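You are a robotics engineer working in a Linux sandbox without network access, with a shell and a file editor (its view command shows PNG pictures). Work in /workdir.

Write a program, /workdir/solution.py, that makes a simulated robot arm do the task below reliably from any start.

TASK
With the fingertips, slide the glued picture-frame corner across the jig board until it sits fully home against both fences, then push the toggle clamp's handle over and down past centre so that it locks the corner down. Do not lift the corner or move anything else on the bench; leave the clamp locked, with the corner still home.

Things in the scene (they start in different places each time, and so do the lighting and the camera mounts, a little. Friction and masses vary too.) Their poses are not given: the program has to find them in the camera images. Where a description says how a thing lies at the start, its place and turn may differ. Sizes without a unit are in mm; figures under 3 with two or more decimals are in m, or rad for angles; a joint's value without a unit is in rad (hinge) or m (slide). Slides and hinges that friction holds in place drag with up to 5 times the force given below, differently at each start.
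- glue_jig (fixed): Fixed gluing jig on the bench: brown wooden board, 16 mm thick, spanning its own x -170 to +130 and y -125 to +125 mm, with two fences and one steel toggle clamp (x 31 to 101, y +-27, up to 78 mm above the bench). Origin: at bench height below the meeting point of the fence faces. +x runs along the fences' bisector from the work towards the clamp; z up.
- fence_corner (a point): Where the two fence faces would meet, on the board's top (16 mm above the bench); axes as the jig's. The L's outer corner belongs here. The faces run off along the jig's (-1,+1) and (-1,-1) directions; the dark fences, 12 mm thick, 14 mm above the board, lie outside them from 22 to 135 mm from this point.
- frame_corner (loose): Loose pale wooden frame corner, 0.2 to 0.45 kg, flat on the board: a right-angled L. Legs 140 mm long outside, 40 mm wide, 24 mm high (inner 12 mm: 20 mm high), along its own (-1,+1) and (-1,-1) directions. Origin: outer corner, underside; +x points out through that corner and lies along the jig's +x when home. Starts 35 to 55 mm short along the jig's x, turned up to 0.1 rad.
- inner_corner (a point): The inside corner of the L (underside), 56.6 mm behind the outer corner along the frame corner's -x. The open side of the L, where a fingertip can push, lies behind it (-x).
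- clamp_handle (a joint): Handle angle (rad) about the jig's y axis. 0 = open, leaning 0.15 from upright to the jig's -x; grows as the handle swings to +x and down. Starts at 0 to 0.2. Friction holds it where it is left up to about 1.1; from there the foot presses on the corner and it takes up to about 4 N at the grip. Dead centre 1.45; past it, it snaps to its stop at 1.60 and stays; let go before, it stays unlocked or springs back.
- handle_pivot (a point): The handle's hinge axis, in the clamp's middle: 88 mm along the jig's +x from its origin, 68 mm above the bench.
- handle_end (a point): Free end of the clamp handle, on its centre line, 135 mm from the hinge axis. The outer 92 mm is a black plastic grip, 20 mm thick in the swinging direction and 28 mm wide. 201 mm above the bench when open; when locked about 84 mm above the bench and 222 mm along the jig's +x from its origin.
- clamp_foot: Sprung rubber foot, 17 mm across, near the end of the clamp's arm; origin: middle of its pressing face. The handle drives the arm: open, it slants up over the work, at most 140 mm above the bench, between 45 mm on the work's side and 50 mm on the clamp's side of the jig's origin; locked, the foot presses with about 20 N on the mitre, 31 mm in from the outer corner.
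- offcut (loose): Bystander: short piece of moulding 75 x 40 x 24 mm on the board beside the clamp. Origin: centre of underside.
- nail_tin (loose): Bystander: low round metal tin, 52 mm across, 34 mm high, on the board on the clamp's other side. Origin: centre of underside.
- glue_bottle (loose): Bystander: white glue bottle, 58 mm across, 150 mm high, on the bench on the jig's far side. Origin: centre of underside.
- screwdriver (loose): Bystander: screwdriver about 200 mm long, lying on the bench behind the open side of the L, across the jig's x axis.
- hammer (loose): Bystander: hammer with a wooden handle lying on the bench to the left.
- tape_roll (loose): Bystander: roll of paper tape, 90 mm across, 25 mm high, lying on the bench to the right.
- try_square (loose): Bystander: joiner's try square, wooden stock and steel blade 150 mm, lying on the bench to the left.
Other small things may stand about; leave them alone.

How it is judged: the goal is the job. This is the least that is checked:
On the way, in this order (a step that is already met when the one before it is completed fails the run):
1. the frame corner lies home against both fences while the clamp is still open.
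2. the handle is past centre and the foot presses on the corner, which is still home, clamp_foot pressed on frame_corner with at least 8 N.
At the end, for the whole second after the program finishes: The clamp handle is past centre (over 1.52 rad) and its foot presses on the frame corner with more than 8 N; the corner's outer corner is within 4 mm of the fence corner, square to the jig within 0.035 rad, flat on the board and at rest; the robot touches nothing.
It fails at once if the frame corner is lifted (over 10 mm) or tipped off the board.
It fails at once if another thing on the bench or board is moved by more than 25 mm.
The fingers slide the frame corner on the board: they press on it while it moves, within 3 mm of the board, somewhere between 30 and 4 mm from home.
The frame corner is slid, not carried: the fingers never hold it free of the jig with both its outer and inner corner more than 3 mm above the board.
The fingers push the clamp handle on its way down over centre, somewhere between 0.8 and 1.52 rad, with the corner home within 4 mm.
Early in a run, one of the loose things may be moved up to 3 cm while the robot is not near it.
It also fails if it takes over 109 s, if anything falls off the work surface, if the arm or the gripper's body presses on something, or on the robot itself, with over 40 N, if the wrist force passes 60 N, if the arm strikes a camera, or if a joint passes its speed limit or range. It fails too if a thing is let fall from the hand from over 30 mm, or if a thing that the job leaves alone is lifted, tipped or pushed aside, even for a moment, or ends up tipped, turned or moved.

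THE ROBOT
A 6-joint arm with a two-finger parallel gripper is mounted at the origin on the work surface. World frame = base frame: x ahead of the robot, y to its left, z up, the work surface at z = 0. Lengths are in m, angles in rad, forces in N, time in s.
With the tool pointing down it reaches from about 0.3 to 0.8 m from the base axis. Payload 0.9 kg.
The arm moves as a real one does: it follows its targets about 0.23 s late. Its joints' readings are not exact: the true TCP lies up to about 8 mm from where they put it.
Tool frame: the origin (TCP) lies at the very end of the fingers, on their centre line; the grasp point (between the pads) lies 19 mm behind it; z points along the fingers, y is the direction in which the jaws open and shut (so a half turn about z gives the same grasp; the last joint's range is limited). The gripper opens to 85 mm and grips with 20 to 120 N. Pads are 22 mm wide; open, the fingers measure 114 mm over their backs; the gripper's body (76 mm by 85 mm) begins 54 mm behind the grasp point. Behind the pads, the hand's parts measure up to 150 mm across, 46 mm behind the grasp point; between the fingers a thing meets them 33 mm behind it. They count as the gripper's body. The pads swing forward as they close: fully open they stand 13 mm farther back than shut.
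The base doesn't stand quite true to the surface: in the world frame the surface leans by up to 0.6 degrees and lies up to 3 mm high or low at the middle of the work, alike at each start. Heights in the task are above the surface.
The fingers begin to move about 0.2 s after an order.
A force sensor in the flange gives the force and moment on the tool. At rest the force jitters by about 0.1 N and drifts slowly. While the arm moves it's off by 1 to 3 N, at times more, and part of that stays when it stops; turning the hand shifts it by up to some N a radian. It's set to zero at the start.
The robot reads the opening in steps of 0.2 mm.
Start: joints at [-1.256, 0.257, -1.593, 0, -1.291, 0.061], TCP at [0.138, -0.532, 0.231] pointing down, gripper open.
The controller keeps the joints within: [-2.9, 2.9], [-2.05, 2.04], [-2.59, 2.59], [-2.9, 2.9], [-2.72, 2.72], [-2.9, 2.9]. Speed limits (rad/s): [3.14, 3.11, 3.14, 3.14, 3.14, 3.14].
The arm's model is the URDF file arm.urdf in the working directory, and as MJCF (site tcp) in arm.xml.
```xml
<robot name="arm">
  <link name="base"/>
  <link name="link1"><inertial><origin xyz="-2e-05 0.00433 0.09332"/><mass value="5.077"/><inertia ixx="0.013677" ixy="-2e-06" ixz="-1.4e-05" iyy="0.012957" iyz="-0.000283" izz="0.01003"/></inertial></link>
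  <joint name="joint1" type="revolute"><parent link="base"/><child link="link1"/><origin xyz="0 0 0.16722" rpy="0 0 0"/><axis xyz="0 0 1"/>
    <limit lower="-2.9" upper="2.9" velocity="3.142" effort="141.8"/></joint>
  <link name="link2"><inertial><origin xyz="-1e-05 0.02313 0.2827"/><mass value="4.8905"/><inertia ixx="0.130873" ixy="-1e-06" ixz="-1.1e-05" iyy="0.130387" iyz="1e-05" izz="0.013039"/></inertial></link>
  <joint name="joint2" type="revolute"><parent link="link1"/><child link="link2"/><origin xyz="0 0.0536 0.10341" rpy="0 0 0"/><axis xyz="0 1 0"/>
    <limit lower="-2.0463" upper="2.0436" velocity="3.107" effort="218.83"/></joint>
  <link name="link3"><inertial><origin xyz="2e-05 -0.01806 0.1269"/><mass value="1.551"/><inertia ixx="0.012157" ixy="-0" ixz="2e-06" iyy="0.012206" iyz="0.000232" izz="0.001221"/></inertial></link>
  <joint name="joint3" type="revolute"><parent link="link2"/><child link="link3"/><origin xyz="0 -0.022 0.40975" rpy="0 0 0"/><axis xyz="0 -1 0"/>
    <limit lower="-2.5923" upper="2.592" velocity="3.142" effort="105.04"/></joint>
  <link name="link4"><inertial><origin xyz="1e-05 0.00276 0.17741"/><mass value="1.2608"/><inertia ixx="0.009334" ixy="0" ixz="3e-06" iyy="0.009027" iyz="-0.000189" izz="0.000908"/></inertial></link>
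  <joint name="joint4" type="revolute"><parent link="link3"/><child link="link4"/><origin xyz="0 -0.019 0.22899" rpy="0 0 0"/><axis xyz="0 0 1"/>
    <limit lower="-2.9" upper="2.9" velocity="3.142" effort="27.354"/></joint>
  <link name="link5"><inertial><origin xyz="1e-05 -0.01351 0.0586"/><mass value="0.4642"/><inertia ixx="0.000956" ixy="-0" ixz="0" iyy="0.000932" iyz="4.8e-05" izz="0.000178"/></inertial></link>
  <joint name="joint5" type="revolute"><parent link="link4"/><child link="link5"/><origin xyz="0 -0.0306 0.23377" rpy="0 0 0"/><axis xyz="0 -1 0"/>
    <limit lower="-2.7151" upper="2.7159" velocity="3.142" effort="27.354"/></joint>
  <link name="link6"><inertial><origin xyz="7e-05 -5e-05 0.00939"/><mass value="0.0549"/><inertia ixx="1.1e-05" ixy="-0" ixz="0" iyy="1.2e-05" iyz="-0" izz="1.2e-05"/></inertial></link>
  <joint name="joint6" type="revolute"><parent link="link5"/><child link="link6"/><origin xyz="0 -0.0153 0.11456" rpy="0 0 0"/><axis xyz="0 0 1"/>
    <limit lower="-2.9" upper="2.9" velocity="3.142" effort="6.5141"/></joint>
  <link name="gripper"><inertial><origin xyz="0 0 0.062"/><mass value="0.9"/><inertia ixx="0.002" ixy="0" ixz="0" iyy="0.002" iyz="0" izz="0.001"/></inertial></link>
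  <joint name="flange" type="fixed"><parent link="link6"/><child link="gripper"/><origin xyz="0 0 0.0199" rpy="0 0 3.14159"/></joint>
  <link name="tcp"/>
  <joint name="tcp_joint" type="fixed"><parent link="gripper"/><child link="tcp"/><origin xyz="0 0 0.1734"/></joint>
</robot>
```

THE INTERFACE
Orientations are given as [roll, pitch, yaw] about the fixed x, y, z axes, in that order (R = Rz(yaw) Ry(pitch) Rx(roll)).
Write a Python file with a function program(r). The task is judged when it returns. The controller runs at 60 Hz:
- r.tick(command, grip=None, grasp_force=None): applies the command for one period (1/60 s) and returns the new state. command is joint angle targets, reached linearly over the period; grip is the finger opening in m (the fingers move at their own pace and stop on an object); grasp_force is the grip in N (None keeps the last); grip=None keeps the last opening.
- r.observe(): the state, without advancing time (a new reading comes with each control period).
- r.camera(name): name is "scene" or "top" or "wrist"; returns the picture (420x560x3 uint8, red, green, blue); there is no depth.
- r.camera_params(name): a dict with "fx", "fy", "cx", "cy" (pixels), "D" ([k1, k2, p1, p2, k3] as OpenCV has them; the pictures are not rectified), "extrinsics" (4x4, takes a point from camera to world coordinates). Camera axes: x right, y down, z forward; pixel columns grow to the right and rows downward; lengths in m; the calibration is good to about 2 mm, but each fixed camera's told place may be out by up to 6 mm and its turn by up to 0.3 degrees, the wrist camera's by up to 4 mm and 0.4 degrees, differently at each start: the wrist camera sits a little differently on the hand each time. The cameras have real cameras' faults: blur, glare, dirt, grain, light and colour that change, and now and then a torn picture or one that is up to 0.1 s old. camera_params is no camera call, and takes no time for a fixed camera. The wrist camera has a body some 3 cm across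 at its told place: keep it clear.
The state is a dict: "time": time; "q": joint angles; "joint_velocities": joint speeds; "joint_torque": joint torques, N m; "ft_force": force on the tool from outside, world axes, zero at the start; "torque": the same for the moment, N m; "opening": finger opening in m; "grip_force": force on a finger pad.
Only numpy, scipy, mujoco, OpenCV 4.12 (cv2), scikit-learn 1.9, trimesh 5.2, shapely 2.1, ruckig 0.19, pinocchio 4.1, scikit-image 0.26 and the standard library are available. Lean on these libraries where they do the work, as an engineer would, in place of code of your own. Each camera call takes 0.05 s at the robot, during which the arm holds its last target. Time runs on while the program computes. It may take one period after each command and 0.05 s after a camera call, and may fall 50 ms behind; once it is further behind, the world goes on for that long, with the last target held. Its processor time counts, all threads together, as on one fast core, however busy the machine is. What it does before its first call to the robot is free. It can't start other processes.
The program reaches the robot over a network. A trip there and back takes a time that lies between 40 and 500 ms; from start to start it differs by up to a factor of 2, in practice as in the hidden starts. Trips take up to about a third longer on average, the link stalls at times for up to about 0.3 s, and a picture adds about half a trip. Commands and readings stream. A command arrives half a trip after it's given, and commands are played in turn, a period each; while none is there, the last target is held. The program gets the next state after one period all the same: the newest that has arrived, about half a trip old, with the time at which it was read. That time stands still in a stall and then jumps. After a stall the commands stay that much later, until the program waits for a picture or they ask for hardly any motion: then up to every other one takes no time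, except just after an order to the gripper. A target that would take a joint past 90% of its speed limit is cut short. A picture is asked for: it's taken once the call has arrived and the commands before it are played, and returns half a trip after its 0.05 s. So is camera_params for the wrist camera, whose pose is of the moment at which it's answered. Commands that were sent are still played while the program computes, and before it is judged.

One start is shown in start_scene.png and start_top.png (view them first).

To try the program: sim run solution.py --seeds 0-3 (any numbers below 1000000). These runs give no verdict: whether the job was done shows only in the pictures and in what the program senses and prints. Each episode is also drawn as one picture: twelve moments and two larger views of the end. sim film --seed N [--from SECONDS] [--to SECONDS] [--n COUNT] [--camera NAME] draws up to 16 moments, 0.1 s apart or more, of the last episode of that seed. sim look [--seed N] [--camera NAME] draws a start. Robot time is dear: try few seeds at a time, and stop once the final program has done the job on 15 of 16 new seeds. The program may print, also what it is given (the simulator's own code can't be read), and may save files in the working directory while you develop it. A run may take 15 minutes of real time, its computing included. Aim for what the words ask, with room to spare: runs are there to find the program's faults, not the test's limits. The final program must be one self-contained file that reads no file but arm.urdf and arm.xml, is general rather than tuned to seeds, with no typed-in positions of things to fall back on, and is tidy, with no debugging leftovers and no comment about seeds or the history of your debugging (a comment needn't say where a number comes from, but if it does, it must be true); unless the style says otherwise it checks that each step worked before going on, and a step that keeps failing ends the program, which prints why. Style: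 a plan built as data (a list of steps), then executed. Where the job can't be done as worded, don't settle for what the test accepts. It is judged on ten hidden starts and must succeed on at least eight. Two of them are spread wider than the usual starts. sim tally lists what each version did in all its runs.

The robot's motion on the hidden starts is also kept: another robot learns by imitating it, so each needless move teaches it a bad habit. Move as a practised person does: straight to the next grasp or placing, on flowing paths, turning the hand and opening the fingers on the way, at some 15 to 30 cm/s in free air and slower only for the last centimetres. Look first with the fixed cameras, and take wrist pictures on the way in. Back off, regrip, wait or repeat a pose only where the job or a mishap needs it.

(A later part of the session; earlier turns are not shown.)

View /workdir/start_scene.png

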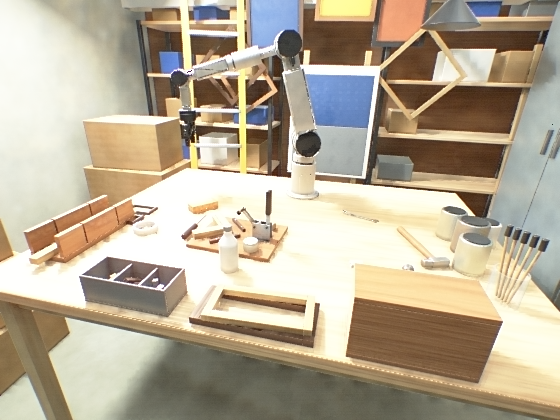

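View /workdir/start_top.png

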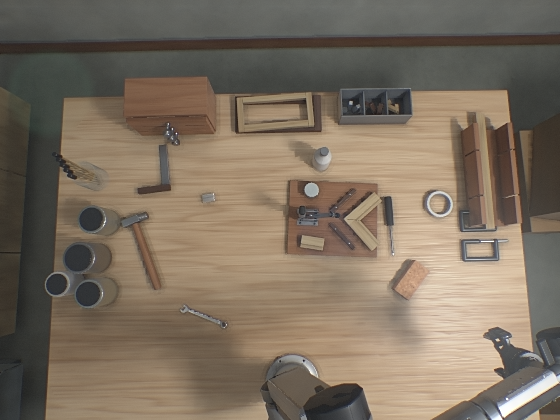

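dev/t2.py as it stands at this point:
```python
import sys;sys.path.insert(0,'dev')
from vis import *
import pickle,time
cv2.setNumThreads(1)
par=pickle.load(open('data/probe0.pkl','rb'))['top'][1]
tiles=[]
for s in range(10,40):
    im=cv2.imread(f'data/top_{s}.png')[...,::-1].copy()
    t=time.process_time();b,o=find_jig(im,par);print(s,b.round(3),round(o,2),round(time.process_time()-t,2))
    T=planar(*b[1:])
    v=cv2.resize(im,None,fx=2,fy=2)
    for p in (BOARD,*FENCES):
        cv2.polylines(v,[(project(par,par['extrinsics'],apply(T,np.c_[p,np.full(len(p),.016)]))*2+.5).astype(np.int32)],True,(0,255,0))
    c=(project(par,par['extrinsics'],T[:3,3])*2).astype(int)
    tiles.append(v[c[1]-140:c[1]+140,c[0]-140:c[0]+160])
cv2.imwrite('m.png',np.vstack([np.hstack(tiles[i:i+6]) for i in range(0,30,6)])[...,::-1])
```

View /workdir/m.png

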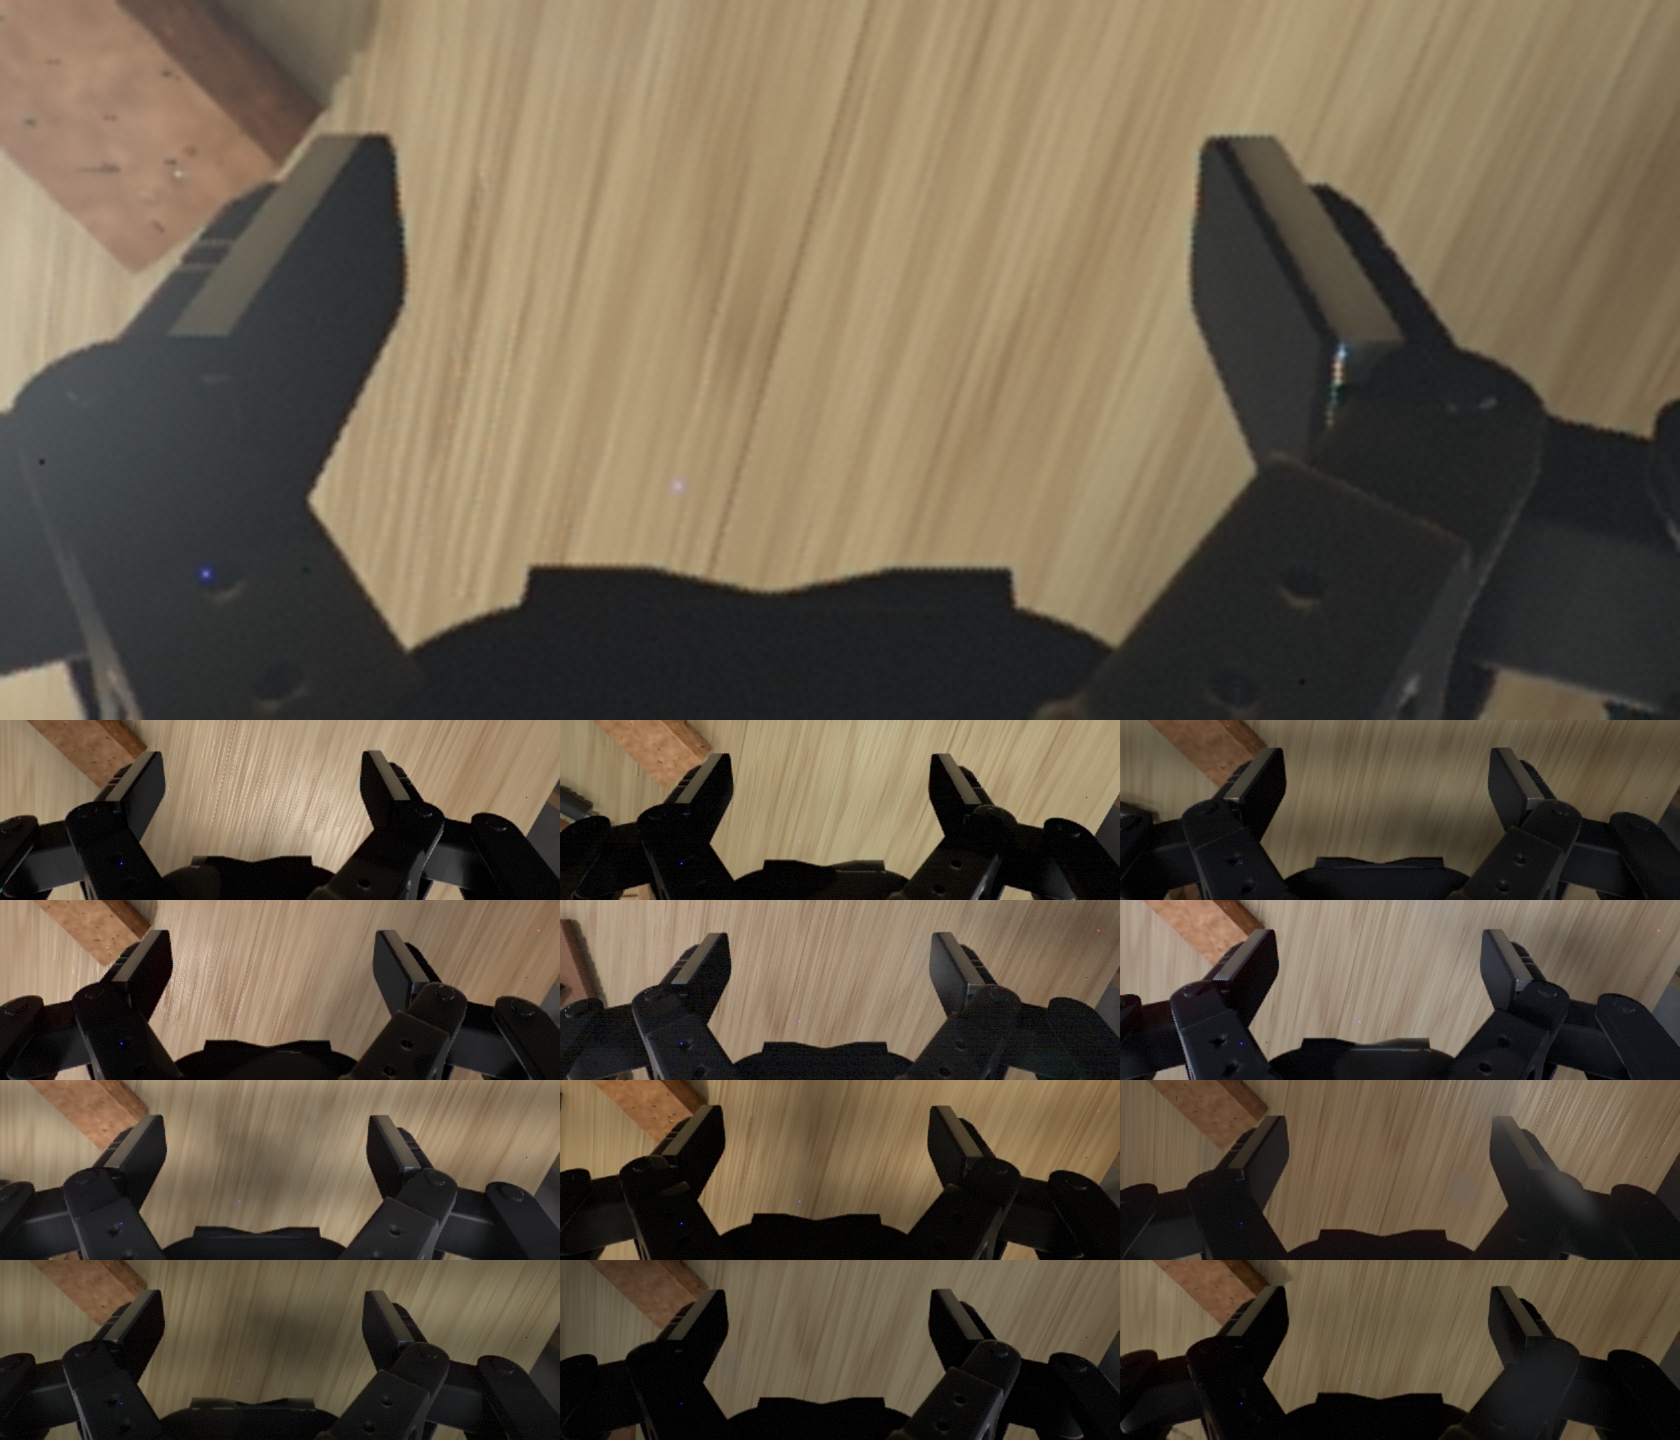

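```bash
cd /workdir; cat > solution.py <<'E'
"""Slide a picture-frame corner home in its gluing jig, then lock the toggle clamp.

The overhead camera finds the jig. The wrist camera, calibrated against the open
fingers, then measures the jig and the frame corner relative to the hand. The shut
fingertips do both pushes with one hand attitude. PLAN, at the end, lists the steps.
Units: m, rad, N, s. Routes are given in the jig's frame.
"""
from dataclasses import dataclass
from typing import Callable, Optional

import cv2
import mujoco
import numpy as np
from scipy.ndimage import convolve1d, gaussian_filter1d
from scipy.optimize import least_squares
from scipy.spatial.transform import Rotation

RATE = 60

# The jig and the frame corner.
BOARD_TOP = 0.016
BOARD_OUTLINE = np.array([[-0.17, -0.125], [0.13, -0.125], [0.13, 0.125], [-0.17, 0.125]])
FENCE_FROM, FENCE_TO, FENCE_THICKNESS, FENCE_HEIGHT = 0.022, 0.135, 0.012, 0.014
LEG_LENGTH, LEG_WIDTH, LEG_HEIGHT = 0.140, 0.040, 0.024
LIP_WIDTH, LIP_HEIGHT = 0.012, 0.020
INNER_CORNER = LEG_WIDTH * np.sqrt(2)
TYPICAL_GAP = 0.045
PIVOT = np.array([0.088, 0.0, 0.068])
HANDLE_LENGTH, HANDLE_LEAN = 0.135, 0.15
GRIP_THICKNESS, GRIP_WIDTH = 0.020, 0.028
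HANDLE_LOCKED = 1.52

# The hand.
PAD_HALF_WIDTH, PAD_THICKNESS, PAD_SETBACK_OPEN = 0.011, 0.007, 0.013
TILT = 0.35  # leaning back keeps the gripper's body clear of the open clamp's arm
SEAT = INNER_CORNER + PAD_HALF_WIDTH * np.cos(TILT) + PAD_THICKNESS  # outer corner to TCP

# The motion.
LOOKOUT = np.array([-0.135, 0.0, 0.14])
PUSH_HEIGHT = BOARD_TOP + 0.0095
STANDOFF = 0.012
PRESS, PRESS_STEP = 0.0025, 0.002  # travel asked for beyond home; the arm gives some 5 N/mm
PUSH_RADIUS, PUSH_TO = 0.112, 1.56
FAST, BRISK, STEADY, GENTLE, CREEP = 0.28, 0.18, 0.11, 0.06, 0.02
JOINT_SPEED, JOINT_MARGIN = 1.2, 0.03
SETTLE = 0.35

# The checks.
FORCE_LIMIT, SEATED_FORCE = 32.0, 5.0
HOME_DISTANCE, HOME_TURN = 0.0025, 0.02
TRIES = 3

# Weights on log red, green and blue that bring out each kind of edge.
PALER = np.array([-1.0, 2.0, 0.0], np.float32)
REDDER = np.array([1.6, 0.0, -0.6], np.float32)


class Mishap(Exception):
    """A step did not work."""


class Blocked(Mishap):
    """The hand met more resistance than the step should give."""


class Unseen(Mishap):
    """A picture did not show what was looked for."""


# ---------------------------------------------------------------- geometry

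def pose(position=(0, 0, 0), rotvec=(0, 0, 0)):
    T = np.eye(4)
    T[:3, :3] = cv2.Rodrigues(np.array(rotvec, float))[0]
    T[:3, 3] = position
    return T


def apply(T, points):
    return np.asarray(points) @ T[:3, :3].T + T[:3, 3]


def turn_of(T):
    return np.arctan2(T[1, 0], T[0, 0])


def on_leg(along, inward, side):
    """The xy of a point given along one leg of the L and in from that leg's outer face."""
    return np.array([-(along + inward), side * (along - inward)]) / np.sqrt(2)


def handle_axes(angle):
    """Unit vectors along the handle and in the direction in which it closes."""
    s, c = np.sin(angle - HANDLE_LEAN), np.cos(angle - HANDLE_LEAN)
    return np.array([s, 0, c]), np.array([c, 0, -s])


# ---------------------------------------------------------------- outlines
# An outline is an array (n, 4, 3). Each sample holds its point, the edge's direction,
# the direction towards the edge's brighter side, and the edge's colour weights.

def edge(a, b, bright, colour, spacing=0.005):
    a, b = np.asarray(a, float), np.asarray(b, float)
    length = np.linalg.norm(b - a)
    count = max(2, int(length / spacing))
    return np.array([[a + (b - a) * (i + 1) / (count + 1), (b - a) / length, bright, colour]
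                     for i in range(count)])


def wall(a, b, inside, bottom, top, eye, colour, pale=False, spacing=0.005):
    """The silhouette of an upright face: its bottom edge if the eye sees the face, else its top."""
    out = np.array([b[1] - a[1], a[0] - b[0]]) / np.linalg.norm(b - a)
    out *= np.sign(out @ (a - inside))
    z = bottom if out @ (eye[:2] - a) > 0 else top
    return edge([*a, z], [*b, z], np.r_[-out if pale else out, 0], colour, spacing)


def jig_outline(eye, fence_faces=True):
    """The board and the fences; a frame corner that lies home hides the fences' faces."""
    parts = [wall(a, b, np.zeros(2), 0, BOARD_TOP, eye, PALER, spacing=0.008)
             for a, b in zip(BOARD_OUTLINE, np.roll(BOARD_OUTLINE, -1, axis=0))]
    for side in (1, -1):
        corners = np.array([on_leg(along, inward, side) for along, inward in [
            (FENCE_FROM, 0), (FENCE_FROM, -FENCE_THICKNESS),
            (FENCE_TO, -FENCE_THICKNESS), (FENCE_TO, 0)]])
        parts += [wall(corners[i], corners[(i + 1) % 4], corners.mean(0),
                       BOARD_TOP, BOARD_TOP + FENCE_HEIGHT, eye, REDDER)
                  for i in range(4 if fence_faces else 3)]
    return np.concatenate(parts)


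def corner_outline(eye):
    parts = []
    for side in (1, -1):
        inside = on_leg(LEG_LENGTH / 2, LEG_WIDTH / 2, side)
        for a, b, top in [((0, 0), (LEG_LENGTH, 0), LEG_HEIGHT),
                          ((LEG_LENGTH, 0), (LEG_LENGTH, LEG_WIDTH - LIP_WIDTH), LEG_HEIGHT),
                          ((LEG_LENGTH, LEG_WIDTH), (LEG_WIDTH, LEG_WIDTH), LIP_HEIGHT)]:
            parts.append(wall(on_leg(*a, side), on_leg(*b, side), inside, 0, top, eye,
                              PALER, pale=True))
    return np.concatenate(parts)


def open_pads_outline(opening):
    """The ends and rear edges of the fully open pads, in the tool's frame."""
    w, z, parts = PAD_HALF_WIDTH, -PAD_SETBACK_OPEN, []
    for side in (1, -1):
        y, between = side * opening / 2, (0, -side, 0)
        parts += [edge((w, y, z), (w, y + side * PAD_THICKNESS, z), (0, 0, 1), REDDER, 0.001),
                  edge((w, y, z), (-w, y, z), between, REDDER, 0.002),
                  edge((-w, y, z), (-w, y, z - 0.028), between, REDDER, 0.002)]
    return np.concatenate(parts)


def grip_outline(angle):
    """The sides and the end of the handle's black grip, seen from above."""
    along, _ = handle_axes(angle)
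    across, end = np.array([0.0, 1, 0]), PIVOT + HANDLE_LENGTH * along
    parts = [edge(end - 0.008 * across, end + 0.008 * across, along, REDDER, 0.001)]
    for side in (across, -across):
        rim = end + side * GRIP_WIDTH / 2
        parts.append(edge(rim - 0.05 * along, rim - 0.008 * along, side, REDDER, 0.003))
    return np.concatenate(parts)


# ---------------------------------------------------------------- vision

class View:
    """A picture with its camera's model. `fingertip` is the TCP, if the hand is in the picture."""

    def __init__(self, picture, lens, camera_pose, fingertip=None):
        self.log = np.log(cv2.GaussianBlur(picture.astype(np.float32), (0, 0), 0.8) + 10)
        self.lens, self.eye = lens, camera_pose[:3, 3]
        self.from_world = np.linalg.inv(camera_pose)
        self.tip = None if fingertip is None else self.project(fingertip)

    def project(self, points):
        p = apply(self.from_world, points)
        x, y = p[..., 0] / p[..., 2], p[..., 1] / p[..., 2]
        k1, k2, p1, p2, k3 = self.lens["D"]
        r2 = np.minimum(x * x + y * y, 1.5)  # the lens model folds over far outside the picture
        gain = 1 + r2 * (k1 + r2 * (k2 + r2 * k3))
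        u = x * gain + 2 * p1 * x * y + p2 * (r2 + 2 * x * x)
        v = y * gain + 2 * p2 * x * y + p1 * (r2 + 2 * y * y)
        return np.stack([self.lens["fx"] * u + self.lens["cx"],
                         self.lens["fy"] * v + self.lens["cy"]], axis=-1)

    def eye_in(self, T):
        return apply(np.linalg.inv(T), self.eye)

    def visible(self, outline, T):
        """The samples that are inside the picture and not behind the hand."""
        u, v = self.project(apply(T, outline[:, 0])).T
        height, width = self.log.shape[:2]
        keep = (u > 4) & (u < width - 5) & (v > 4) & (v < height - 5)
        if self.tip is not None:
            keep &= v < self.tip[1] - 25 + 0.55 * np.maximum(np.abs(u - self.tip[0]) - 25, 0)
        if keep.sum() < 20:
            raise Unseen("it lies outside the picture")
        return outline[keep]

    def sample(self, pixels):
        return cv2.remap(self.log, pixels.astype(np.float32), None, cv2.INTER_LINEAR,
                         borderMode=cv2.BORDER_REPLICATE)

    def find_edges(self, outline, T, reach):
        """Look across each sample for its edge; gives pixels, normals, offsets and a found mask."""
        points = apply(T, outline[:, 0])
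        pixels = self.project(points)
        along, bright = (self.project(points + 1e-4 * outline[:, i] @ T[:3, :3].T) - pixels
                         for i in (1, 2))
        along /= np.linalg.norm(along, axis=1, keepdims=True)
        normals = along[:, ::-1] * [1, -1]
        normals *= np.sign((normals * bright).sum(1, keepdims=True))
        steps = np.arange(-reach - 2, reach + 2.01, 0.25)
        lines = pixels[:, None] + steps[:, None] * normals[:, None]
        colours = np.mean([self.sample(lines + k * along[:, None]) for k in (-1.5, 0, 1.5)], axis=0)
        # Edges lie midway in brightness, not in its logarithm.
        colours = np.exp(colours)
        colours /= colours.mean(axis=1, keepdims=True)
        slope = 4 * gaussian_filter1d(np.einsum("nkc,nc->nk", colours, outline[:, 3]), 2, order=1)
        peaks = (slope > np.roll(slope, 1, 1)) & (slope >= np.roll(slope, -1, 1))
        merit = slope * (peaks & (np.abs(steps) <= reach)) * np.exp(-0.5 * (steps / reach) ** 2)
        return pixels, normals, steps[merit.argmax(1)], merit.max(1) > 0.025

    def fit(self, outline, T, spread, reaches):
        """Refine a pose on its edges; gives the pose and the share of the samples that agree.

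        `spread` is the pose's uncertainty in its own x, y, z, roll, pitch and yaw (0: held).
        """
        outline, spread = self.visible(outline, T), np.array(spread)
        free = spread > 0

        def moved(x):
            change = np.zeros(6)
            change[free] = x * spread[free]
            return T @ pose(change[:3], change[3:])

        x = np.zeros(free.sum())
        for reach in reaches:
            pixels, normals, offsets, found = self.find_edges(outline, moved(x), reach)

            def misfit(x):
                shift = self.project(apply(moved(x), outline[:, 0])) - pixels
                return np.r_[((shift * normals).sum(1) - offsets)[found], 2 * x]

            x = least_squares(misfit, x, loss="cauchy", f_scale=max(reach / 4, 0.7),
                              max_nfev=8, ftol=1e-3).x
        _, _, offsets, found = self.find_edges(outline, moved(x), 3)
        return moved(x), np.mean(found & (np.abs(offsets) < 1.3))

    def search(self, outline, T, span, turns, cell):
        """Match an outline over a plan view, within `span` of pose T and at each of `turns`."""
        height = outline[:, 0, 2].mean()
        half = int(np.linalg.norm(outline[:, 0, :2], axis=1).max() / cell) + 4
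        slack = int(span / cell)
        axis = np.arange(-half - slack, half + slack + 1) * cell
        x, y = np.meshgrid(axis, axis)
        plan = self.sample(self.project(apply(T, np.dstack([x, y, np.full_like(x, height)]))))
        plan = cv2.GaussianBlur(plan @ PALER, (0, 0), 0.6)
        field = np.dstack(np.gradient(plan)[::-1])
        field /= np.sqrt((field ** 2).sum(2, keepdims=True) + 0.02 ** 2)
        eye, best = self.eye_in(T), (-np.inf, None)
        for turn in turns:
            R = pose(rotvec=(0, 0, turn))[:3, :3]
            rays = outline[:, 0] @ R.T - eye
            seen = eye + rays * (height - eye[2]) / rays[:, 2:]
            cells = np.clip(np.round(seen[:, :2] / cell).astype(int) + half, 0, 2 * half)
            template = np.zeros((2 * half + 1, 2 * half + 1, 2), np.float32)
            np.add.at(template, (cells[:, 1], cells[:, 0]), (outline[:, 2] @ R.T)[:, :2])
            _, score, _, at = cv2.minMaxLoc(cv2.matchTemplate(field, template, cv2.TM_CCORR))
            if score > best[0]:
                best = score, pose([*(np.array(at) - slack) * cell, 0], (0, 0, turn))
        return T @ best[1]


def require(share, least, what):
    if share < least:
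        raise Unseen(f"{what} not recognised ({share:.0%} of the outline matched)")


def read_overhead(view):
    """The jig's pose, searched for at every turn over the arm's whole working area."""
    area = pose((0.55, 0, 0))
    above = np.array([-TYPICAL_GAP, 0, view.eye[2]])
    corner = corner_outline(above)
    corner[:, 0] += (-TYPICAL_GAP, 0, BOARD_TOP)
    jig = view.search(np.concatenate([jig_outline(above), corner]), area, 0.36,
                      np.radians(np.arange(0, 360, 5)), 0.006)
    jig, share = view.fit(jig_outline(view.eye_in(jig)), jig, (0.02, 0.02, 0, 0, 0, 0.1), (4, 2))
    require(share, 0.5, "jig")
    return jig


def read_mount(view, opening):
    """Where the hand really is, in the hand frame that the camera's told mount implies."""
    hand, share = view.fit(open_pads_outline(opening), np.eye(4),
                           (0.01, 0.01, 0.01, 0, 0, 0.007), (16, 8, 3))
    require(share, 0.75, "fingers")
    return hand


def read_work(view, jig):
    """The jig's pose, and the frame corner's pose on it, from a rough pose of the jig."""
    outline = jig_outline(view.eye_in(jig))
    jig = view.search(view.visible(outline, jig), jig, 0.03, np.linspace(-0.06, 0.06, 5), 0.003)
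    jig, share = view.fit(outline, jig, (0.01, 0.01, 0.01, 0.01, 0.01, 0.03), (8, 4, 2))
    require(share, 0.5, "jig")
    corner = jig @ pose((-TYPICAL_GAP, 0, BOARD_TOP))
    corner = view.search(corner_outline(view.eye_in(corner)), corner, 0.05,
                         np.linspace(-0.4, 0.4, 17), 0.003)
    return jig, fit_corner(view, jig, corner)


def read_seating(view, jig):
    """The frame corner's pose on the jig, when it is expected to be home."""
    jig, share = view.fit(jig_outline(view.eye_in(jig), fence_faces=False), jig,
                          (0.004, 0.004, 0.004, 0.005, 0.005, 0.01), (8, 4, 2))
    require(share, 0.45, "jig")
    corner = jig @ pose((0, 0, BOARD_TOP))
    corner = view.search(view.visible(corner_outline(view.eye_in(corner)), corner), corner, 0.02,
                         np.linspace(-0.12, 0.12, 7), 0.002)
    return fit_corner(view, jig, corner)


def fit_corner(view, jig, corner):
    corner, share = view.fit(corner_outline(view.eye_in(corner)), corner,
                             (0.01, 0.01, 0, 0, 0, 0.1), (6, 3, 2))
    require(share, 0.5, "frame corner")
    return np.linalg.inv(jig) @ corner


def read_handle(view, jig):
    """The handle's angle, from the size and the place of its grip in the picture."""
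    angles, misfits = np.arange(1.0, 1.63, 0.02), []
    for angle in angles:
        _, _, offsets, found = view.find_edges(grip_outline(angle), jig, 8)
        misfits.append(np.mean(np.where(found, np.minimum(np.abs(offsets), 6), 6)))
    return angles[np.argmin(misfits)]


# ---------------------------------------------------------------- the arm

class Arm:
    """Kinematics, and the stream of joint targets. The fingers shut as soon as it moves."""

    def __init__(self, robot):
        self.model = mujoco.MjModel.from_xml_path("arm.xml")
        self.data = mujoco.MjData(self.model)
        self.robot = robot
        self.target = np.array(robot.observe()["q"])
        self.tare = None

    def forward(self, q):
        self.data.qpos[:] = q
        mujoco.mj_kinematics(self.model, self.data)
        T = pose(self.data.site_xpos[0])
        T[:3, :3] = self.data.site_xmat[0].reshape(3, 3)
        return T

    def inverse(self, T, q):
        jacobian = np.zeros((6, 6))
        for _ in range(60):
            now = self.forward(q)
            error = np.r_[T[:3, 3] - now[:3, 3],
                          Rotation.from_matrix(T[:3, :3] @ now[:3, :3].T).as_rotvec()]
            if np.abs(error).max() < 2e-5:
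                q = (q + np.pi) % (2 * np.pi) - np.pi
                if np.all(np.abs(q) < self.model.jnt_range[:, 1] - JOINT_MARGIN):
                    return q
                break
            mujoco.mj_comPos(self.model, self.data)
            mujoco.mj_jacSite(self.model, self.data, jacobian[:3], jacobian[3:], 0)
            step = np.linalg.solve(jacobian, error)
            q = q + step / max(1, np.abs(step).max() / 0.3)
        raise Mishap(f"the arm cannot reach {T[:3, 3].round(3)}")

    def force(self):
        return self.robot.observe()["ft_force"] - self.tare

    def play(self, targets, guarded=True):
        for self.target in targets:
            state = self.robot.tick(self.target, grip=0.0)
            if guarded and np.linalg.norm(state["ft_force"] - self.tare) > FORCE_LIMIT:
                self.target = np.array(state["q"])
                raise Blocked("the hand met something hard")

    def swing_to(self, T):
        """Go to a distant pose in joint space, turning the hand on the way."""
        facing = np.r_[np.arctan2(T[1, 3], T[0, 3]), self.target[1:]]
        goal = self.inverse(T, facing)
        path = [self.forward(q)[:3, 3] for q in np.linspace(self.target, goal, 10)]
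        duration = max(np.linalg.norm(np.diff(path, axis=0), axis=1).sum() / FAST,
                       np.abs(goal - self.target).max() / JOINT_SPEED)
        self.play(flowing([self.target, goal], [duration], 0.7), guarded=False)

    def follow(self, points, speeds, attitude, guarded=True):
        """Take the TCP through world points at the given speeds, rounding the corners."""
        points = np.vstack([self.forward(self.target)[:3, 3], points])
        durations = np.linalg.norm(np.diff(points, axis=0), axis=1) / speeds
        self.play((self.inverse(pose(p) @ attitude, self.target)
                   for p in flowing(points, durations, 0.4)), guarded)


def flowing(knots, durations, blend):
    """One sample a period along a polyline, smoothed over `blend` s and then held to settle."""
    times = np.r_[0, np.cumsum(durations)]
    clock = np.arange(-blend / 2, times[-1] + blend / 2 + SETTLE, 1 / RATE)
    samples = np.stack([np.interp(clock, times, column) for column in np.transpose(knots)], axis=1)
    window = np.hanning(2 * int(blend * RATE / 2) + 1)
    return convolve1d(samples, window / window.sum(), axis=0, mode="nearest")


# ---------------------------------------------------------------- the job

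class Job:
    """What is known about the scene, and the moves and checks that the plan is made of."""

    def __init__(self, robot):
        self.robot, self.arm = robot, Arm(robot)
        self.lens = robot.camera_params("wrist")
        self.mount = np.linalg.inv(self.arm.forward(self.arm.target)) @ self.lens["extrinsics"]
        self.jig = self.corner = None
        self.handle = 0.0
        self.press = PRESS

    def look(self, take, read):
        """Read a picture, taking another if it is spoilt."""
        for _ in range(TRIES - 1):
            try:
                return read(take())
            except Unseen:
                pass
        return read(take())

    def wrist_view(self):
        picture = self.robot.camera("wrist")
        hand = self.arm.forward(self.robot.observe()["q"])
        return View(picture, self.lens, hand @ self.mount, hand[:3, 3])

    def attitude(self):
        """Fingers down and slanting towards the clamp, the camera on the clamp's side."""
        T = self.jig @ pose(rotvec=(0, -TILT, 0)) @ pose(rotvec=(np.pi, 0, 0))
        T[:3, 3] = 0
        return T

    def fingertip(self):
        return apply(np.linalg.inv(self.jig), self.arm.forward(self.arm.target)[:3, 3])

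    def travel(self, route, guarded=True):
        points, speeds = zip(*route)
        self.arm.follow(apply(self.jig, points), np.array(speeds), self.attitude(), guarded)

    # Moves.

    def approach(self):
        self.arm.swing_to(pose(apply(self.jig, LOOKOUT)) @ self.attitude())

    def slide_home(self):
        home, up = np.array([-SEAT, 0, PUSH_HEIGHT]), np.array([0, 0, 1.0])
        route = [(home + (self.press, 0, 0), CREEP)]
        if self.fingertip()[2] > BOARD_TOP + LIP_HEIGHT:
            behind, seated = apply(self.corner, [(-SEAT - back, 0, PUSH_HEIGHT - BOARD_TOP)
                                                 for back in (STANDOFF, 0)])
            nearly = home + (seated - home) * min(1, 0.004 / np.linalg.norm(seated - home))
            route = [(behind + 0.025 * up, BRISK), (behind, GENTLE), (seated, 0.7 * GENTLE),
                     (nearly, GENTLE), (home, CREEP)] + route
        self.travel(route)

    def return_to_lookout(self):
        self.travel([(self.fingertip() + (-0.008, 0, 0.004), GENTLE), (LOOKOUT, BRISK)], False)

    def push_handle(self):
        def tip_at(angle):
            along, closing = handle_axes(angle)
            pad = PAD_HALF_WIDTH * abs(np.cos(angle - HANDLE_LEAN + TILT))
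            return PIVOT + PUSH_RADIUS * along - (GRIP_THICKNESS / 2 + pad) * closing

        start, here = self.handle - 0.1, self.fingertip()
        route = []
        if here[2] < BOARD_TOP + LIP_HEIGHT:  # leave the L, and pass over the clamp's open arm
            route = [(here + (-0.008, 0, 0.002), GENTLE), ((-0.085, 0, 0.13), FAST),
                     ((-0.05, 0, 0.172), FAST)]
        route.append((tip_at(start), BRISK))
        route += [(tip_at(angle), STEADY if angle < 1.3 else GENTLE)
                  for angle in np.linspace(start, PUSH_TO, 30)[1:]]
        dwell = (tip_at(PUSH_TO + 0.002), 0.001)  # keeps the turning point from being rounded off
        self.travel(route + [dwell, (tip_at(1.4), STEADY), ((0.15, 0, 0.18), BRISK)])

    def lift_clear(self):
        self.travel([(self.fingertip() + (-0.02, 0, 0.03), STEADY)], False)

    # Checks.

    def find_jig(self):
        lens = self.robot.camera_params("top")
        self.jig = self.look(lambda: View(self.robot.camera("top"), lens, lens["extrinsics"]),
                             read_overhead)

    def calibrate_wrist_camera(self):
        hand = self.look(lambda: View(self.robot.camera("wrist"), self.lens, self.mount),
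                         lambda view: read_mount(view, self.robot.observe()["opening"]))
        self.mount = np.linalg.inv(hand) @ self.mount

    def find_work(self):
        self.jig, self.corner = self.look(self.wrist_view, lambda view: read_work(view, self.jig))
        self.arm.tare = np.array(self.robot.observe()["ft_force"])

    def confirm_home(self):
        self.corner = self.look(self.wrist_view, lambda view: read_seating(view, self.jig))
        gap, turn = np.hypot(*self.corner[:2, 3]), abs(turn_of(self.corner))
        thrust = -self.arm.force() @ self.jig[:3, 0]
        report = f"{gap * 1000:.1f} mm and {turn:.3f} rad from home, pressed with {thrust:.0f} N"
        if gap < HOME_DISTANCE and turn < HOME_TURN and thrust > SEATED_FORCE:
            print(f"The frame corner is {report}.")
        elif thrust > FORCE_LIMIT / 2 or gap > 3 * PRESS_STEP:
            raise Blocked(f"the frame corner stopped {report}")
        else:
            self.press += PRESS_STEP
            raise Mishap(f"the frame corner is only {report}")

    def confirm_locked(self):
        self.handle = self.look(self.wrist_view, lambda view: read_handle(view, self.jig))
        if self.handle < HANDLE_LOCKED:
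            raise Mishap(f"the handle stands at {self.handle:.2f} rad")
        print(f"The clamp is locked, its handle at {self.handle:.2f} rad.")


@dataclass(frozen=True)
class Step:
    name: str
    check: Callable
    move: Optional[Callable] = None
    when_blocked: tuple = ()  # what to do before trying again


PLAN = [
    Step("find the jig", check=Job.find_jig),
    Step("calibrate the wrist camera", check=Job.calibrate_wrist_camera),
    Step("approach the work", move=Job.approach, check=Job.find_work),
    Step("slide the corner home", move=Job.slide_home, check=Job.confirm_home,
         when_blocked=(Job.return_to_lookout, Job.find_work)),
    Step("lock the clamp", move=Job.push_handle, check=Job.confirm_locked,
         when_blocked=(Job.lift_clear,)),
]


def carry_out(step, job):
    for attempt in range(1, TRIES + 1):
        try:
            if step.move:
                step.move(job)
            step.check(job)
            return
        except Unseen:
            raise
        except Mishap as mishap:
            print(f"Try {attempt} to {step.name} failed: {mishap}.")
            if isinstance(mishap, Blocked):
                for remedy in step.when_blocked:
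                    remedy(job)
    raise Mishap(f"{TRIES} tries failed")


def program(r):
    job = Job(r)
    for step in PLAN:
        try:
            carry_out(step, job)
        except Mishap as mishap:
            print(f"Stopped: could not {step.name}: {mishap}.")
            return
E
cat > dev/t6.py <<'E'
import sys;sys.path.insert(0,'.')
import solution as S, pickle,time,glob,numpy as np,cv2
from solution import *
cv2.setNumThreads(1)
np.set_printoptions(precision=2,suppress=True,linewidth=150)
S.require=lambda sh,l,w:print(f'  [{w} {sh:.2f}]',end='')
class R:
    def observe(s):return {'q':np.zeros(6)}
A=Arm(R())
d=pickle.load(open('data/ex1_542.pkl','rb'));lens=d['wp'];M=np.linalg.inv(A.forward(d['q0']))@lens['extrinsics']
hs=[]
par=d['top'][1]
for s in range(10,40):
    t=time.process_time();h=read_mount(View(cv2.imread(f'data/wr_{s}.png')[...,::-1],lens,M),.0854);t1=time.process_time();hs.append(h[:3,3]*1e3)
    j=read_overhead(View(cv2.imread(f'data/top_{s}.png')[...,::-1],par,par['extrinsics']))
    print(s,h[:3,3]*1e3,round(turn_of(h),3),round(t1-t,2),j[:2,3],round(turn_of(j),2),round(time.process_time()-t1,2))
print(np.mean(hs,0),np.std(hs,0))
tiles=[]
def draw(im,v,items):
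    im=cv2.resize(im,None,fx=1.7,fy=1.7,interpolation=cv2.INTER_CUBIC)
    for o,T in items:
        for p in v.project(apply(T,v.visible(o,T)[:,0])): cv2.circle(im,tuple(np.round(((p+.5)*1.7-.5)*16).astype(int)),16,(0,0,255),-1,cv2.LINE_AA,4)
    return im
for f in ('data/ex1_504.pkl','data/ex1_542.pkl'):
    d=pickle.load(open(f,'rb'))
    h=read_mount(View(d['pics'][0][0],lens,M),.0854);m=np.linalg.inv(h)@M
    J0=read_overhead(View(d['top'][0],d['top'][1],d['top'][1]['extrinsics']))
    def wv(i):
        H=A.forward(d['pics'][i][2]['q']);return View(d['pics'][i][0],lens,H@m,H[:3,3]),H
    v,H=wv(1);t=time.process_time();J,C=read_work(v,J0);print('t',time.process_time()-t,h[:3,3]*1e3,'J',(np.linalg.inv(J0)@J)[:3,3]*1e3,np.degrees(cv2.Rodrigues((np.linalg.inv(J0)@J)[:3,:3])[0].T),C[:2,3]*1e3,turn_of(C))
    a=draw(d['pics'][1][0],v,[(jig_outline(v.eye_in(J)),J),(corner_outline(v.eye_in(J@C)),J@C)])
    print('touch',apply(np.linalg.inv(J),wv(3)[1][:3,3])*1e3,'home',apply(np.linalg.inv(J),wv(4)[1][:3,3])*1e3, 'settle',(H[:3,3]-A.forward(d['pics'][1][1])[:3,3])*1e3)
    v,H=wv(4);t=time.process_time();C=read_seating(v,J);print(C[:2,3]*1e3,turn_of(C),time.process_time()-t)
    b=draw(d['pics'][4][0],v,[(jig_outline(v.eye_in(J),False),J),(corner_outline(v.eye_in(J@C)),J@C)])
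    tiles.append(np.hstack([a,b]))
cv2.imwrite('m.png',np.vstack(tiles)[...,::-1])
E
OMP_NUM_THREADS=1 python dev/t6.py
```

View /workdir/m.png

```text
  [fingers 0.79]  [jig 0.64]10 [-2.81 -2.65  0.61] -0.0 0.04 [ 0.66 -0.14] 1.25 0.31
  [fingers 0.81]  [jig 0.81]11 [-3.52  1.   -0.2 ] 0.005 0.04 [ 0.47 -0.08] 1.17 0.33
  [fingers 0.81]  [jig 0.61]12 [ 0.9  -0.53 -3.6 ] 0.0 0.03 [ 0.47 -0.04] 1.25 0.32
  [fingers 0.81]  [jig 0.81]13 [-0.55  1.82 -2.91] 0.003 0.03 [0.56 0.06] 1.38 0.32
  [fingers 0.81]  [jig 0.68]14 [-2.2   0.74 -1.91] -0.0 0.03 [ 0.5  -0.15] 1.9 0.31
  [fingers 0.79]  [jig 0.70]15 [ 0.27 -3.81 -3.64] -0.0 0.03 [0.54 0.08] 1.16 0.31
  [fingers 0.81]  [jig 0.77]16 [-2.4  -0.81 -3.29] 0.003 0.04 [ 0.42 -0.04] 1.46 0.33
  [fingers 0.81]  [jig 0.57]17 [ 1.95 -0.79 -3.82] 0.008 0.03 [ 0.58 -0.24] 1.47 0.32
  [fingers 0.81]  [jig 0.70]18 [-2.68  0.37 -3.82] 0.003 0.03 [0.6  0.01] 1.19 0.32
  [fingers 0.79]  [jig 0.84]19 [-1.45 -2.27 -1.19] 0.004 0.03 [0.6  0.03] 1.18 0.31
  [fingers 0.81]  [jig 0.91]20 [-0.16  0.01 -2.84] -0.001 0.03 [0.47 0.03] 1.62 0.32
  [fingers 0.81]  [jig 0.55]21 [ 0.81 -0.07 -2.06] 0.002 0.03 [0.46 0.08] 1.23 0.33
  [fingers 0.79]  [jig 0.49]22 [-1.96  0.35 -0.04] -0.001 0.04 [ 0.56 -0.02] 1.8 0.33
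  [fingers 0.81]  [jig 0.66]23 [-1.2   0.16 -4.61] 0.002 0.04 [ 0.54 -0.13] 1.2 0.32
  [fingers 0.77]  [jig 0.82]24 [ 2.59 -3.22  0.08] -0.001 0.03 [ 0.45 -0.02] 1.57 0.32
  [fingers 0.79]  [jig 0.68]25 [-2.26 -2.63 -1.73] -0.0 0.03 [ 0.56 -0.08] 1.51 0.32
  [fingers 0.81]  [jig 0.98]26 [-3.52 -1.02 -2.17] 0.002 0.03 [ 0.45 -0.22] 1.75 0.32
  [fingers 0.81]  [jig 0.64]27 [-0.33  2.17  0.15] 0.001 0.03 [ 0.52 -0.03] 1.38 0.33
  [fingers 0.81]  [jig 0.66]28 [ 1.05 -1.92  0.54] 0.002 0.04 [0.48 0.08] 1.16 0.31
  [fingers 0.81]  [jig 0.60]29 [-2.63  0.25 -3.37] -0.002 0.04 [ 0.55 -0.14] 1.39 0.3
  [fingers 0.81]  [jig 0.54]30 [-2.9  -0.13  0.35] -0.001 0.03 [ 0.53 -0.02] 1.69 0.31
  [fingers 0.81]  [jig 0.96]31 [ 1.63  2.66 -1.65] 0.005 0.03 [ 0.53 -0.14] 1.54 0.31
  [fingers 0.81]  [jig 0.56]32 [ 0.02 -0.71 -2.89] 0.003 0.03 [0.58 0.05] 1.46 0.31
  [fingers 0.79]  [jig 0.50]33 [ 3.21 -0.06 -0.54] 0.004 0.03 [ 0.62 -0.14] 1.39 0.31
  [fingers 0.84]  [jig 0.66]34 [-2.89 -1.78 -1.76] 0.002 0.04 [0.52 0.11] 1.7 0.31
  [fingers 0.79]  [jig 0.50]35 [-3.09  0.71  1.  ] -0.0 0.03 [ 0.54 -0.17] 1.96 0.31
  [fingers 0.81]  [jig 0.58]36 [-0.21  1.32  0.51] -0.0 0.03 [ 0.43 -0.12] 1.51 0.31
  [fingers 0.79]  [jig 0.61]37 [-1.6  -1.17  1.12] 0.003 0.03 [0.52 0.01] 1.78 0.32
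  [fingers 0.84]  [jig 0.59]38 [-2.2   0.53 -2.45] 0.003 0.03 [ 0.52 -0.11] 1.65 0.31
  [fingers 0.81]  [jig 0.81]39 [ 0.98  1.55 -1.07] -0.001 0.04 [ 0.58 -0.03] 1.42 0.31
[-0.91 -0.33 -1.57] [1.88 1.57 1.66]
  [fingers 0.81]  [jig 0.68]  [jig 0.73]  [frame corner 0.59]t 0.11966891099999977 [-2.45  1.08 -2.73] J [-8.52 -2.36  1.51] [[6.43 0.69 2.15]] [-31.49  17.95] 0.04260624930266417
touch [-137.85   10.27   15.  ] home [-63.69   6.71  21.15] settle [ 0.02 -0.16  0.01]
  [jig 0.67]  [frame corner 0.91][5.9  6.26] -0.005671978994351332 0.07019270300000002
  [fingers 0.81]  [jig 0.71]  [jig 0.62]  [frame corner 0.82]t 0.11747328100000054 [-3.36  0.38 -0.73] J [-15.33   4.3   -0.79] [[-0.87 -0.11  0.81]] [-27.55   3.88] -0.08823192592237514
touch [-139.92   -1.14   20.46] home [-59.09  -3.63  25.45] settle [-0.05 -0.11  0.03]
  [jig 0.44]  [frame corner 0.95][11.65  0.25] 0.0007800151203840037 0.06755459099999861
```

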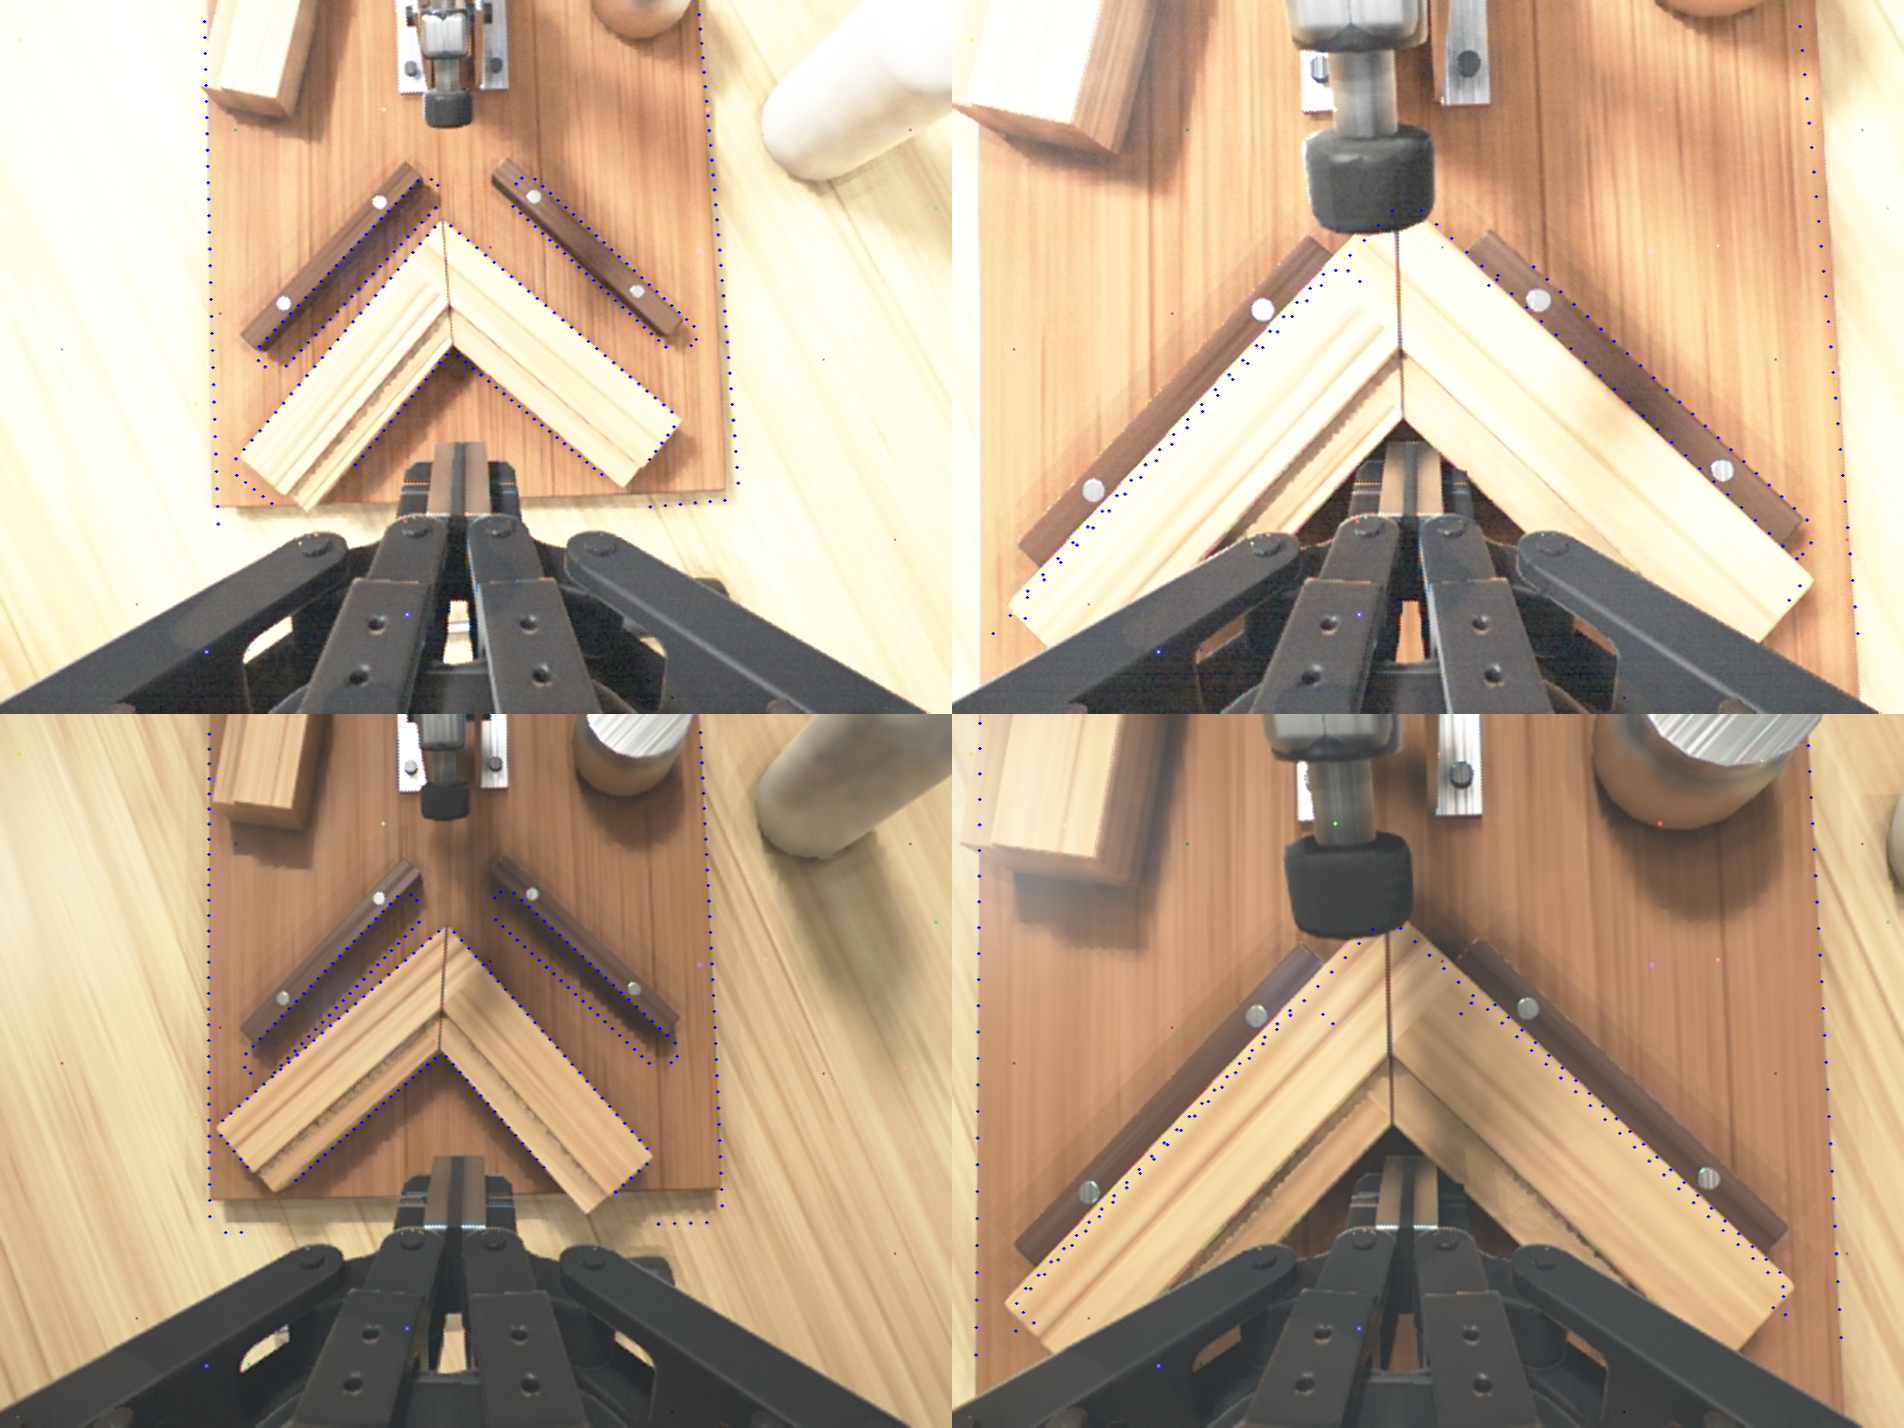

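```bash
cd /workdir; cat > dev/t7.py <<'E'
import sys;sys.path.insert(0,'.')
import solution as S, pickle,time,glob,numpy as np,cv2
from solution import *
np.set_printoptions(precision=2,suppress=True,linewidth=150)
class R:
    def observe(s):return {'q':np.zeros(6)}
A=Arm(R())
for f in ('data/ex1_504.pkl','data/ex1_542.pkl'):
    d=pickle.load(open(f,'rb'));lens=d['wp'];M=np.linalg.inv(A.forward(d['q0']))@lens['extrinsics']
    v=View(d['pics'][0][0],lens,M);h=read_mount(v,.0854);m=np.linalg.inv(h)@M
    print(v.find_edges(open_pads_outline(.0854),h,4)[2])
    J0=read_overhead(View(d['top'][0],d['top'][1],d['top'][1]['extrinsics']))
    for i in (1,6,4):
        H=A.forward(d['pics'][i][2]['q']);v=View(d['pics'][i][0],lens,H@m,H[:3,3])
        J,sh=v.fit(jig_outline(v.eye_in(J0),False),J0,(.01,.01,.01,.005,.005,.03),(8,4,2))
        if i==1:J0=J
        print(i,sh,(np.linalg.inv(J0)@J)[:3,3]*1e3)
        B=v.log[...,2]
        for side in (1,-1):
            for al in (.04,.117):
                a,b=np.meshgrid(al+np.arange(-60,61)*1e-4,-.006+np.arange(-55,56)*1e-4)
                P=np.dstack([*on_leg(a,b,side),np.full_like(a,.031)])
                p=np.exp(v.sample(v.project(apply(J,P)))[...,2]);p=np.where(b<-.0015,p,p.min());k=p>(np.percentile(p,92)+np.percentile(p,20))/2
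                print('   ',side,np.array([a[k].mean(),b[k].mean(),np.sqrt(k.sum()/np.pi)*1e-4])*1e3)
E
python dev/t7.py
```

```text
[-4.   -4.   -4.   -4.   -4.   -4.   -0.25  0.    0.5   0.75  0.75  0.25  0.    0.25  0.75  0.75  0.   -0.5   0.    0.    0.   -0.25 -0.25 -0.25
 -0.25 -0.25 -0.25 -0.25 -0.25 -0.5  -0.5  -6.   -6.    1.25  1.75 -6.   -6.   -0.75  0.25  0.5   0.25  0.    0.    0.5   0.25  0.   -0.25 -0.75
 -0.75 -0.25 -0.25 -0.25 -0.25 -0.25  0.    0.    0.    0.    0.    0.    0.    0.  ]
1 0.959349593495935 [ 0. -0.  0.]
    1 [44.19 -6.51  2.77]
    1 [112.19  -6.76   2.34]
    -1 [43.72 -5.85  2.97]
    -1 [112.19  -5.99   2.29]
6 0.9328859060402684 [-0.19 -0.68  0.57]
    1 [43.62 -6.17  2.81]
    1 [113.9   -5.68   2.86]
    -1 [43.71 -6.12  2.84]
    -1 [114.3   -6.86   2.7 ]
4 0.9292929292929293 [ 0.11 -1.36 -0.46]
    1 [42.59 -4.82  3.28]
    1 [114.9   -4.     2.79]
    -1 [43.72 -5.89  2.78]
    -1 [113.79  -4.7    2.3 ]
[ 3.   -4.   -3.75 -3.75 -3.75 -3.75 -1.    0.25  0.25  0.25  0.    0.    0.5   0.5   0.25  0.   -0.5  -0.5  -0.25  0.    0.    0.    0.    0.
  0.    0.    0.    0.    0.    0.    0.5   3.    3.    2.75  2.   -6.   -6.   -0.75  0.5   0.75  0.5   0.25  0.25  0.75  0.5   0.25  0.   -0.25
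 -0.5  -0.25  0.   -0.25 -0.25  0.    0.    0.    0.   -0.25 -0.25  0.   -0.25 -0.25]
1 0.9523809523809523 [ 0. -0.  0.]
    1 [43.87 -6.15  2.81]
    1 [112.05  -6.14   2.2 ]
    -1 [44.29 -6.59  2.54]
    -1 [112.18  -6.22   2.28]
6 0.9736842105263158 [-0.27 -0.44  0.87]
    1 [43.73 -6.91  2.92]
    1 [114.24  -6.38   2.97]
    -1 [43.96 -6.81  2.72]
    -1 [113.53  -5.85   2.66]
4 0.93 [-0.24 -0.08  0.01]
    1 [42.41 -4.67  3.26]
    1 [114.95  -3.67   2.63]
    -1 [44.19 -6.64  2.6 ]
    -1 [113.33  -5.33   2.32]
```

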